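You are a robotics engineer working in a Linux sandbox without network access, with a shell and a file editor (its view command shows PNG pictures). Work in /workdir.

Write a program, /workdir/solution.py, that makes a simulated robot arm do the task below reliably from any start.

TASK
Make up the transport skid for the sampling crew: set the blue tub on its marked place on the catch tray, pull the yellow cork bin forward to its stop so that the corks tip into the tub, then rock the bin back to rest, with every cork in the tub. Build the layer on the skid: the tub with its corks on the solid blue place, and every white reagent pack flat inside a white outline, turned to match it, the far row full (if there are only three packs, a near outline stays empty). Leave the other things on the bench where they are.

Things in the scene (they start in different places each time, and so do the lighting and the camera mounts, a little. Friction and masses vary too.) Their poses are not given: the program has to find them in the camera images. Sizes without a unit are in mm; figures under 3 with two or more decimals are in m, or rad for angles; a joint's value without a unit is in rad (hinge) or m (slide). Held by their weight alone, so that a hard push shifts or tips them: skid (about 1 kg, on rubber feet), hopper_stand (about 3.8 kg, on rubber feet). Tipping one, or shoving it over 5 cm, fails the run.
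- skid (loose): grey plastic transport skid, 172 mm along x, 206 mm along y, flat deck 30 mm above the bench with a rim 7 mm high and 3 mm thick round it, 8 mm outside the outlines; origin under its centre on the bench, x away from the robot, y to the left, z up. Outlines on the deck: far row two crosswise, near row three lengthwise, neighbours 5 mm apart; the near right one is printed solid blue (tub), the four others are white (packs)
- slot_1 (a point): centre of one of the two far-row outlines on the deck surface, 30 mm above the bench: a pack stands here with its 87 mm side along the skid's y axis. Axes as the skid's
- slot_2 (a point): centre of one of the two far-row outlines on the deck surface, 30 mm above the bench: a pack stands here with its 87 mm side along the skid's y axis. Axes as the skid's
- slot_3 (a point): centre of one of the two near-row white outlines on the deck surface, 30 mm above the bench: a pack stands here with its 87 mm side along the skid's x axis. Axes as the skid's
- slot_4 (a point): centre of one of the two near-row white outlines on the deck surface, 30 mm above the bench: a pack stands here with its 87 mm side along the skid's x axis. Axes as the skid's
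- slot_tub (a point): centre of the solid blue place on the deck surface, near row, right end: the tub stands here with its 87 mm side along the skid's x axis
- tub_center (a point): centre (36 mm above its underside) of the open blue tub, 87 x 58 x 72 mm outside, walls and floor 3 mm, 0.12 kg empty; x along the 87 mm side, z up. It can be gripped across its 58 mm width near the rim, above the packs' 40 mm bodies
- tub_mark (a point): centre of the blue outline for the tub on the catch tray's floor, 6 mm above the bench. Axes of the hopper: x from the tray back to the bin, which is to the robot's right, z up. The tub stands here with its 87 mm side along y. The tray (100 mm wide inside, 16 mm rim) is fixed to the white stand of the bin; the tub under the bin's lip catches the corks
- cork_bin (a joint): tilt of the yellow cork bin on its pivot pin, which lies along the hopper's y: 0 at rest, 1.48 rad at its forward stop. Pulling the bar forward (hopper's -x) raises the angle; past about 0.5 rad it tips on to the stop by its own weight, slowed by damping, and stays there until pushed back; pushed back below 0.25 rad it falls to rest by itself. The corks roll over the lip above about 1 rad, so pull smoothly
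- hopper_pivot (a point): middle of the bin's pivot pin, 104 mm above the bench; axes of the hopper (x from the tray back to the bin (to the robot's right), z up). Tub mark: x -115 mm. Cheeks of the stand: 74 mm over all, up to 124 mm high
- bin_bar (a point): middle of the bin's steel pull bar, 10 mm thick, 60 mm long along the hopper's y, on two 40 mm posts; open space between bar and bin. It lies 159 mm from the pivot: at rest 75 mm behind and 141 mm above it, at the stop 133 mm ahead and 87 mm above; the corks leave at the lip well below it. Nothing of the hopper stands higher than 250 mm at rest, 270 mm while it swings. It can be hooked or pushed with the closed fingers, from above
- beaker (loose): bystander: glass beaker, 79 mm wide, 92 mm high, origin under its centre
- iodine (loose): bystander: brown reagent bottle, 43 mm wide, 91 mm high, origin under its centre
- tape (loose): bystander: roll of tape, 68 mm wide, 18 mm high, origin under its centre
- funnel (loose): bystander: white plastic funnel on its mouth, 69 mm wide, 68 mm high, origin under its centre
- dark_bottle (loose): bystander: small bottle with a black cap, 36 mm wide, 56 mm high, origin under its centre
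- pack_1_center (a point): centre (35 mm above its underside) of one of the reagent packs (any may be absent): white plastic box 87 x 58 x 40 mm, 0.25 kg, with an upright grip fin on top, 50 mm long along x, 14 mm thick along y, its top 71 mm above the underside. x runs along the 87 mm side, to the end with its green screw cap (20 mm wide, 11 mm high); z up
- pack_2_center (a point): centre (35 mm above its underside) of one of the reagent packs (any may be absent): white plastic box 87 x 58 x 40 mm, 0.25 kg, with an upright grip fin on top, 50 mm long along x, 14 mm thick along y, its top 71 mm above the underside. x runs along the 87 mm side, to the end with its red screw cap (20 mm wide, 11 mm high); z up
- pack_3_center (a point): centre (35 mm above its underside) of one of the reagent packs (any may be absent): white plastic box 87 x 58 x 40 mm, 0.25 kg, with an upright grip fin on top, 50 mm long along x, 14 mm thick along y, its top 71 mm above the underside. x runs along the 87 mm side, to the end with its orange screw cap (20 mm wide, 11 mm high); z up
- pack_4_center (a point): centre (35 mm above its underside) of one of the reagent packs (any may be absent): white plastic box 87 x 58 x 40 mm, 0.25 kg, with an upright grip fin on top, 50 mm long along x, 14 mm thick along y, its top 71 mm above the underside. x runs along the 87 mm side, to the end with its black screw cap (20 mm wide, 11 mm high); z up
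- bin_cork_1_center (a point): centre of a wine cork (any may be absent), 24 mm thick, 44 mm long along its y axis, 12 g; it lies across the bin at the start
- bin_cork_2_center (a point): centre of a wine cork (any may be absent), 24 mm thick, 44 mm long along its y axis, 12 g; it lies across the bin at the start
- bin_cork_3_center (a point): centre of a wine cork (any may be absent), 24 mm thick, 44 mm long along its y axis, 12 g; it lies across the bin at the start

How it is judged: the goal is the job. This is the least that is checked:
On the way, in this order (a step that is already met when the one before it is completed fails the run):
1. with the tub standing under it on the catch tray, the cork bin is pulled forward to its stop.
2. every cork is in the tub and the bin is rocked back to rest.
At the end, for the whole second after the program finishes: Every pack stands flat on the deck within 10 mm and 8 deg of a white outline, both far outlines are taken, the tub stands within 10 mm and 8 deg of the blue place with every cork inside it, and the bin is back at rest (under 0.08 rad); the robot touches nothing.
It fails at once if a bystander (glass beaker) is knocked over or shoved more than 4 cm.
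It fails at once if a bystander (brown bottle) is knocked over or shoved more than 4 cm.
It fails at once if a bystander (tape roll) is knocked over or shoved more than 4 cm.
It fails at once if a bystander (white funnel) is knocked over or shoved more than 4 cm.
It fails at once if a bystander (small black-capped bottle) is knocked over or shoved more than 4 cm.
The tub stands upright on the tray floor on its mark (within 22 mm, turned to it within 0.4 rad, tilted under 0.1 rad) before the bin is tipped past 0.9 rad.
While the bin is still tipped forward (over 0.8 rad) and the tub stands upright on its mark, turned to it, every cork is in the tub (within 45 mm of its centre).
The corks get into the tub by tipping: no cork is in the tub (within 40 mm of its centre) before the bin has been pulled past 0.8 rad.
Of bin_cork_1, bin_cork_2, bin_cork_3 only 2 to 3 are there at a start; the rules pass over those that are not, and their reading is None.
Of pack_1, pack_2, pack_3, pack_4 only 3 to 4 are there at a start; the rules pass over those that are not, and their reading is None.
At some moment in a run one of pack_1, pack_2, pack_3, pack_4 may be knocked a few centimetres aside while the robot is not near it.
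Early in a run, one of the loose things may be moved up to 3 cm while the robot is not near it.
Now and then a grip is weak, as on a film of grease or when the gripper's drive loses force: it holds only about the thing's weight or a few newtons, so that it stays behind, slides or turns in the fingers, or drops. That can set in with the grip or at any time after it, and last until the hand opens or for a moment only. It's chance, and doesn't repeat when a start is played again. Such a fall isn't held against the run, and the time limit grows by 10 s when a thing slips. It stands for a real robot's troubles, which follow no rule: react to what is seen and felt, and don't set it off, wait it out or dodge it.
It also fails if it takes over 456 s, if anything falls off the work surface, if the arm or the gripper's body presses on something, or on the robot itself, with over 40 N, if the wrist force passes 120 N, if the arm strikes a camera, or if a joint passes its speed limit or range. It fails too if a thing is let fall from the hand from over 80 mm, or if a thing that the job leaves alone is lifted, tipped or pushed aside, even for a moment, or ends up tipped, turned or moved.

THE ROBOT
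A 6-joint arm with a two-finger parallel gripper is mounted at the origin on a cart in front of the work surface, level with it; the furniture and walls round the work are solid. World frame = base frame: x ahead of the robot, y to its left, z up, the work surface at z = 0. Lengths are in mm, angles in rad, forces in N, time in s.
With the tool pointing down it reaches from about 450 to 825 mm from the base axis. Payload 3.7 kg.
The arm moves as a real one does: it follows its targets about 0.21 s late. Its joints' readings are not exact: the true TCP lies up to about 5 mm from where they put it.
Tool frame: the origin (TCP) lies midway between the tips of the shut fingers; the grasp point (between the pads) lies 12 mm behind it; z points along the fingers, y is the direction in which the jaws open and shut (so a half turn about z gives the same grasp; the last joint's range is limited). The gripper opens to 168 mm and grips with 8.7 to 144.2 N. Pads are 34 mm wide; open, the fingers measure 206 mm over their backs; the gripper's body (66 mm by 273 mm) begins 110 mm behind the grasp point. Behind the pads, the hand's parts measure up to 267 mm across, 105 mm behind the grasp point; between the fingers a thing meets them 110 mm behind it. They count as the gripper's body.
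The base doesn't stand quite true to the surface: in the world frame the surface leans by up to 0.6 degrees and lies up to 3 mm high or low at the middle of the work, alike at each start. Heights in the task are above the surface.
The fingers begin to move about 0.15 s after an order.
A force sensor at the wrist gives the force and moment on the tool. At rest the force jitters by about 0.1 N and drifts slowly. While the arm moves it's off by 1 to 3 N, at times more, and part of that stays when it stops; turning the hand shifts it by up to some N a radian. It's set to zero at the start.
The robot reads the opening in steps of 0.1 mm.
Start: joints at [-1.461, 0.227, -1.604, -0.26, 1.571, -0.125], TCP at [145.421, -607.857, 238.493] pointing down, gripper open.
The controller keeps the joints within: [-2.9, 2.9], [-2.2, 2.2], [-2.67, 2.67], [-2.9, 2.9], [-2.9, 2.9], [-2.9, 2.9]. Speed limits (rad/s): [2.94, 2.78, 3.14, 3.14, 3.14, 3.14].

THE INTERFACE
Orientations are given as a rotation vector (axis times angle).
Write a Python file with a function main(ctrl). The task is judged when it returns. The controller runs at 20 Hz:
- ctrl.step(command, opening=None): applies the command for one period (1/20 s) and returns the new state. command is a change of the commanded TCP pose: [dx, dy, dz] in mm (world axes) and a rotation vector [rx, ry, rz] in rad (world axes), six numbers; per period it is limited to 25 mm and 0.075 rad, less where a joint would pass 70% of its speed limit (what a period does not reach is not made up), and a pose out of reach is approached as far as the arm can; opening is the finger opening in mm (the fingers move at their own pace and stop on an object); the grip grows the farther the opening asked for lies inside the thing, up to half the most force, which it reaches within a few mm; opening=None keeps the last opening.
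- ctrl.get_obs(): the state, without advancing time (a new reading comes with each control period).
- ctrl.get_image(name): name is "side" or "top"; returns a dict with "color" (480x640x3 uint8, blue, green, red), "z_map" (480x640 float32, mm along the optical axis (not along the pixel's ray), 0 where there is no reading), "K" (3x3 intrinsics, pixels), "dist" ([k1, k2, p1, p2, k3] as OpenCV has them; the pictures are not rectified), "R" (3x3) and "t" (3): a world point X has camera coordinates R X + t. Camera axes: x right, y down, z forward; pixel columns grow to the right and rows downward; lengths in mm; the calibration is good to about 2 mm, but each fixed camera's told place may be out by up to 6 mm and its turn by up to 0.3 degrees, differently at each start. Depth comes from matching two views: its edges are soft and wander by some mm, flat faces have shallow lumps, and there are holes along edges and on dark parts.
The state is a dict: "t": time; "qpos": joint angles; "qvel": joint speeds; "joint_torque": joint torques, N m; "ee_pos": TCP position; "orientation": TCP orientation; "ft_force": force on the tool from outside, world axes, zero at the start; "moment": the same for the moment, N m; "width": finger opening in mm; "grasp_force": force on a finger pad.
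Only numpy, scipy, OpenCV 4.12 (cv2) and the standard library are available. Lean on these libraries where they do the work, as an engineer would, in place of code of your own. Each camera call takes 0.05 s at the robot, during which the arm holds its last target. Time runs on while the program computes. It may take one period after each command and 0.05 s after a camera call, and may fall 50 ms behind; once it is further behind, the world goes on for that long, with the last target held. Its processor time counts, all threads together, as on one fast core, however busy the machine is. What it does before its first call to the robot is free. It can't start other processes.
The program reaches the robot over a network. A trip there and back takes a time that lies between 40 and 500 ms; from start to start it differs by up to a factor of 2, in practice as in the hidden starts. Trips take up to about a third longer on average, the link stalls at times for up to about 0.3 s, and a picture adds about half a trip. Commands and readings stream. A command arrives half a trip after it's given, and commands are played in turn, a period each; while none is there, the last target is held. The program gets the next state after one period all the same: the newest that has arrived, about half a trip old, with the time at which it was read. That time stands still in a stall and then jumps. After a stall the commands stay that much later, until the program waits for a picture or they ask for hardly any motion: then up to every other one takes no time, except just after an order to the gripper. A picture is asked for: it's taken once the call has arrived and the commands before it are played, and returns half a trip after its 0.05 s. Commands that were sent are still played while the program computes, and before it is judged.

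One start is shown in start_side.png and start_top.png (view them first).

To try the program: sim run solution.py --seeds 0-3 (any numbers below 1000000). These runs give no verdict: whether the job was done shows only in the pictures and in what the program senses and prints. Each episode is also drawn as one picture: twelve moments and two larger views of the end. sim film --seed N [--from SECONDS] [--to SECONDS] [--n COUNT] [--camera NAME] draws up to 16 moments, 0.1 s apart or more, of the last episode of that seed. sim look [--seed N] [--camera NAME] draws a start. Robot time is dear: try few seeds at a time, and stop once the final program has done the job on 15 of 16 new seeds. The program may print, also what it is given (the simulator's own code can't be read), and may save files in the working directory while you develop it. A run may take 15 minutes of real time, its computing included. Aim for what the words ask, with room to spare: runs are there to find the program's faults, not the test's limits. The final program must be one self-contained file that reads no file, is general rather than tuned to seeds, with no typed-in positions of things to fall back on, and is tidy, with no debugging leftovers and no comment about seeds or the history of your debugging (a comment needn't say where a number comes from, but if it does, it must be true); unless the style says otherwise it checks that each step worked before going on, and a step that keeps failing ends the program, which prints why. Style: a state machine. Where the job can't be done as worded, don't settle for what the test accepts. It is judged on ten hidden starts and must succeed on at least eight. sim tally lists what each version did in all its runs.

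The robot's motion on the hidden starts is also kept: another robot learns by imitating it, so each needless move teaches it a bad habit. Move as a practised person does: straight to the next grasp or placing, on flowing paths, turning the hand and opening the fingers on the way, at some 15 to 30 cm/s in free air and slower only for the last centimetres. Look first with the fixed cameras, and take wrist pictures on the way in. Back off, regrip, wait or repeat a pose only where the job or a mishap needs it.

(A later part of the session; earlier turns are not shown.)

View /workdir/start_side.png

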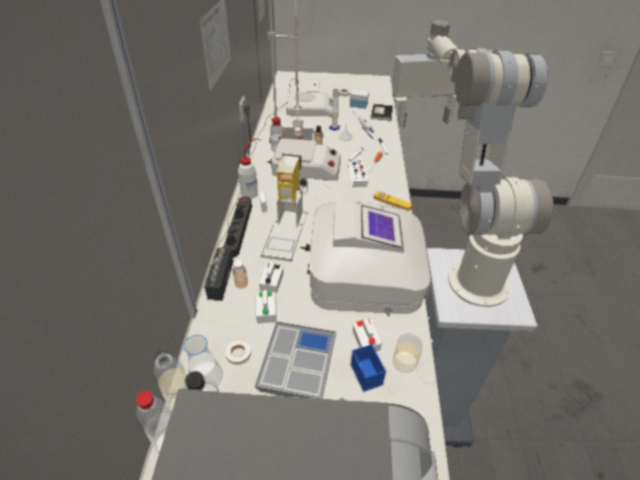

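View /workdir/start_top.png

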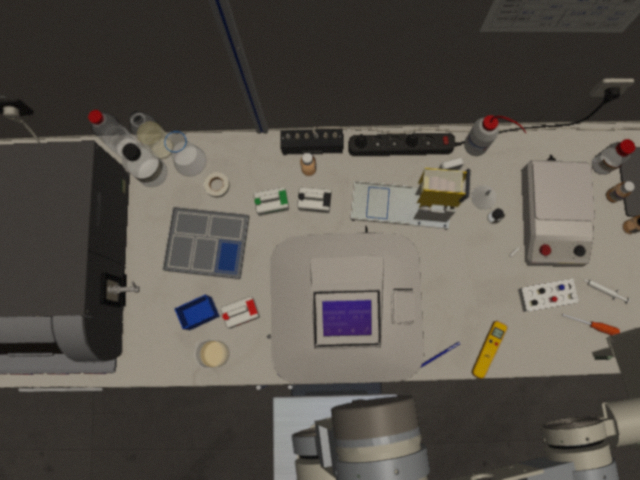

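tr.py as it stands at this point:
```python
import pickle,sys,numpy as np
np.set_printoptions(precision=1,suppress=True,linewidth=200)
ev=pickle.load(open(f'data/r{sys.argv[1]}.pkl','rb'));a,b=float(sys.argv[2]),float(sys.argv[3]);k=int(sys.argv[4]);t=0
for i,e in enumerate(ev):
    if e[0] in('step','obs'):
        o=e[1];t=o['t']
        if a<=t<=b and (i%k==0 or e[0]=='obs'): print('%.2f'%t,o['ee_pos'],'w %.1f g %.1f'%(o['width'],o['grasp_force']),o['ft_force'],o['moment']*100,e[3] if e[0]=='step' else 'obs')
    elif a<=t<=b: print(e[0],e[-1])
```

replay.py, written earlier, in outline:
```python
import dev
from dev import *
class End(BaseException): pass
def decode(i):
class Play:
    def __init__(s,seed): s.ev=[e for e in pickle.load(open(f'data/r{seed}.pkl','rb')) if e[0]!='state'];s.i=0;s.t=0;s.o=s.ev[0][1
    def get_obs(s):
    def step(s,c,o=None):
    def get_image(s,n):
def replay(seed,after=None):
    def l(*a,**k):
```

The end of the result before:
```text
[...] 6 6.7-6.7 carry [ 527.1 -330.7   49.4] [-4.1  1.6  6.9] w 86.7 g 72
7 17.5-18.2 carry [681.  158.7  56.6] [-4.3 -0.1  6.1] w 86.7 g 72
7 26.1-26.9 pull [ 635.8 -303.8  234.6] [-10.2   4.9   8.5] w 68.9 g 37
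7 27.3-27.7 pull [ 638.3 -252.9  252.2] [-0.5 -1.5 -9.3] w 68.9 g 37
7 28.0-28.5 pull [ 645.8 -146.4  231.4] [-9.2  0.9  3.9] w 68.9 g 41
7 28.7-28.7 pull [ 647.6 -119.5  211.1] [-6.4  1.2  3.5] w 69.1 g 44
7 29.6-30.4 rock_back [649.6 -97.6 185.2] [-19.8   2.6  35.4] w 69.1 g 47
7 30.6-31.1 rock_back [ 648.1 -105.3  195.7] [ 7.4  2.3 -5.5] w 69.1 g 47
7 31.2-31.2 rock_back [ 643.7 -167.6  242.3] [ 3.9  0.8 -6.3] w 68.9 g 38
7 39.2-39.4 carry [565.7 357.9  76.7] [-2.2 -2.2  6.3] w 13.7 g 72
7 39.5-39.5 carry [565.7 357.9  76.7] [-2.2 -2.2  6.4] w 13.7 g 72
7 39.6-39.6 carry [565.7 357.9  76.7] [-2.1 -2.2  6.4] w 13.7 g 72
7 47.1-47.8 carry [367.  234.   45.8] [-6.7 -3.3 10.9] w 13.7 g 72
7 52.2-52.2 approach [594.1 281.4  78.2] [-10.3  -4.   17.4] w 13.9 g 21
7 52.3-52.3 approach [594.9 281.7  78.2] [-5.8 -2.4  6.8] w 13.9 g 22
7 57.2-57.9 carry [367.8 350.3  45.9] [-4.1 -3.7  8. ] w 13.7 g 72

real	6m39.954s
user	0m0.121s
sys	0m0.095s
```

```bash
cd /workdir; python3 tr.py 6 6.5 9 2; python3 tr.py 5 37.6 39.5 2;  cat > t14.py <<'E'
from replay import *
ims=[]
def after(j,t):
    sc=j.scene
    for v in j.views:
        if v.name=='top':
            spots=apply(sc.hopper.bin_pose(0.),np.array([grid(np.arange(27,42,2),np.arange(-5,6,2)+y,[143]) for y in(-13,15)]))
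            print(t,[c.pose[:3,3] for c in sc.stray_corks],np.mean(abs(v.seen_beyond(spots))<15),np.mean(abs(sc.first_views['top'].seen_beyond(spots))<15))
            if sc.stray_corks: ims.append(overlay(CORK,sc.stray_corks[0].pose,v,500,101))
replay(4,after);sheetof(ims,1)
E
python3 t14.py
```

View /workdir/pics/a.png

View /workdir/pics/film_22_6.png

View /workdir/pics/film_22_7.png

```text
6.53 [ 527.1 -330.5   49.5] w 90.8 g 0.0 [-1.1 -0.3  0. ] [-1.7  3.1 -3.5] 84.0
6.60 [ 527.1 -330.7   49.4] w 86.7 g 72.1 [-3.   1.4  4.7] [43.1 62.9 -1.8] 84.0
state carry
6.65 [ 527.1 -330.7   49.4] w 86.7 g 72.1 [-4.1  1.6  6.9] [54.3 92.5 -2.1] 84.0
6.78 [ 527.1 -330.7   49.4] w 86.9 g 40.5 [-0.9 -0.7  1.2] [-26.5  -0.3  -4.5] 84.0
6.87 [ 527.  -330.6   49.2] w 87.0 g 3.8 [-0.7 -0.   0.3] [-0.5 -0.7 -3.1] 84.0
6.98 [ 526.9 -330.6   48.9] w 87.0 g 3.3 [-0.8 -1.2  0.3] [-34.6  -1.3  -3.1] 84.0
7.08 [ 526.9 -330.5   48.9] w 87.0 g 3.3 [-0.9 -1.3  0.3] [-35.6  -0.5  -3.4] 84.0
7.15 [ 526.9 -330.5   48.9] w 87.0 g 3.3 [-0.8 -1.2  0.3] [-35.8  -1.1  -2.8] 84.0
7.28 [ 526.5 -330.2   48.7] w 87.0 g 3.3 [-0.4 -1.2 -0.2] [-29.5  -6.8  -1.4] 84.0
7.38 [ 525.5 -329.4   50.2] w 87.0 g 3.3 [-1.  -0.7 -1.2] [-25.4   2.4  -2.3] 84.0
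7.47 [ 525.5 -329.4   55.5] w 87.0 g 3.3 [-0.5 -0.7 -1.4] [-2.7  4.3 -2.6] 84.0
7.57 [ 526.3 -329.8   63.8] w 87.0 g 3.3 [-1.3 -0.4 -0.7] [19.1  2.2 -2.7] 84.0
7.68 [ 526.9 -329.8   75.8] w 85.1 g 0.0 [-0.3 -0.3 -0.2] [-4.3  1.5 -3.2] 84.0
7.78 [ 526.6 -328.3   85.5] w 84.1 g 0.0 [-0.7 -0.9  0.1] [-9.7  1.6 -1.2] 84.0
7.88 [ 525.7 -323.8   97.2] w 84.0 g 0.0 [-0.9 -1.  -0.3] [-7.9  5.7 -3.5] 84.0
state recover
7.92 [ 525.3 -320.4  104.3] w 84.0 g 0.0 [-0.5 -1.3 -0.9] [-10.6   3.5  -2.3] 89.95
7.99 [ 524.9 -314.7  115.5] w 84.0 g 0.0 [-1.1 -1.4 -1.6] [-11.    1.2  -2.3] 89.95
8.12 [ 523.8 -299.4  142. ] w 84.0 g 0.0 [-1.7 -0.6 -0.1] [-3.6  6.1 -3.4] 89.95
img side
8.69 [ 523.2 -268.1  193. ] w 89.9 g 0.0 [-1.1 -0.4  0.3] [-2.3  3.2 -2.6] obs
img top
37.64 [657.2  39.9  57. ] w 58.4 g 0.0 [ 0.5 -1.4 -0.3] [-54.4 -17.9   4.1] 11.0
37.75 [657.7  39.8  57.1] w 41.8 g 0.0 [ 0.6 -1.3  0.2] [-52.9 -18.8   4.3] 11.0
state check_grip
37.79 [657.7  39.8  56.9] w 35.3 g 0.0 [ 0.4 -1.2 -0.1] [-53.  -18.2   3. ] 11.0
37.90 [657.6  39.8  56.4] w 18.4 g 0.0 [ 0.6 -1.1 -0.2] [-54.  -17.5   4.3] 11.0
38.01 [657.5  39.9  56.1] w 13.7 g 71.9 [ 1.6 -1.   1.7] [-41.5 -45.7  -1.4] 11.0
state carry
38.06 [657.5  39.9  56.1] w 13.7 g 71.9 [ 1.5 -0.5  1.8] [-34.7 -34.4  -0.9] 11.0
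38.15 [657.5  39.9  56.1] w 13.9 g 18.5 [ 0.9 -1.1  0.4] [-45.5 -34.8   4. ] 11.0
38.24 [657.5  39.9  56. ] w 14.0 g 11.4 [ 0.5 -1.4  1. ] [-49.4 -27.1   5.1] 11.0
38.36 [657.5  39.9  56. ] w 14.0 g 11.3 [ 0.9 -1.2  0.8] [-47.  -32.1   3.9] 11.0
38.45 [657.5  39.9  55.9] w 14.0 g 11.3 [ 1.  -1.2  0.9] [-47.4 -37.1   3. ] 11.0
38.56 [657.5  39.9  55.9] w 14.0 g 11.3 [ 0.9 -1.3  0.8] [-47.4 -37.2   3.4] 11.0
38.63 [657.3  40.   55.8] w 14.0 g 11.3 [ 2.9 -1.   0.8] [-37.8 -85.4  -8.6] 11.0
38.73 [655.9  40.1  56.2] w 14.0 g 11.3 [ 0.9 -1.2 -2.3] [-52.2 -47.5   0.6] 11.0
38.86 [655.9  40.1  62.2] w 13.9 g 11.3 [-0.5 -1.7 -2. ] [-61.4 -14.4   7.7] 11.0
38.95 [656.2  40.9  69.4] w 13.9 g 11.3 [-0.3 -2.3 -1.3] [-74.   -3.6   8.2] 11.0
39.03 [656.3  44.6  76.7] w 12.1 g 0.0 [ 1.3 -2.8 -0.6] [-68.4 -21.    3.7] 11.0
39.15 [654.2  57.4  86.4] w 11.1 g 0.0 [ 0.5 -3.4  1.2] [-68.6 -19.3   4. ] 11.0
39.24 [650.2  73.1  93.4] w 10.9 g 0.0 [ 0.7 -2.   0.8] [-66.6 -17.6   4.6] 11.0
state recover
39.29 [647.4  83.3  97.3] w 10.9 g 0.0 [ 0.4 -2.5  0.4] [-64.  -13.9   5.3] 16.95
39.38 [642.5 104.1 105.4] w 10.9 g 0.0 [ 0.9 -1.8 -0.2] [-58.9 -13.3   4.4] 16.95
39.48 [637.3 126.2 114. ] w 10.9 g 0.0 [-0.9 -2.1 -0.2] [-56.2 -10.    3.8] 16.95
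img top
3.9667 [] 0.9166666666666666 0.8645833333333334
16.1083 [] 0.8854166666666666 0.8541666666666666
   bin angle 1.51
22.3583 [array([681.78, -72.46,   6.  ])] 0.9270833333333334 0.8541666666666666
   bin angle 0.02
31.3917 [array([681.55, -72.41,   6.  ])] 0.8958333333333334 0.8333333333333334
39.825 [array([681.27, -72.52,   6.  ])] 0.8541666666666666 0.8333333333333334
49.05 [array([681.25, -72.26,   6.  ])] 0.8229166666666666 0.8229166666666666
58.3917 [array([681.42, -72.59,   6.  ])] 0.8958333333333334 0.8125
67.5667 [array([681.99, -72.73,   6.  ])] 0.8645833333333334 0.8229166666666666
Trouble with taking the stray cork to the tub: there is no room for the hand.
Trouble with taking the stray cork to the tub: there is no room for the hand.
Trouble with taking the stray cork to the tub: there is no room for the hand.
Trouble with taking the stray cork to the tub: there is no room for the hand.
Trouble with taking the stray cork to the tub: there is no room for the hand.
Trouble with taking the stray cork to the tub: there is no room for the hand.
Stopped: taking the stray cork to the tub keeps failing.
```

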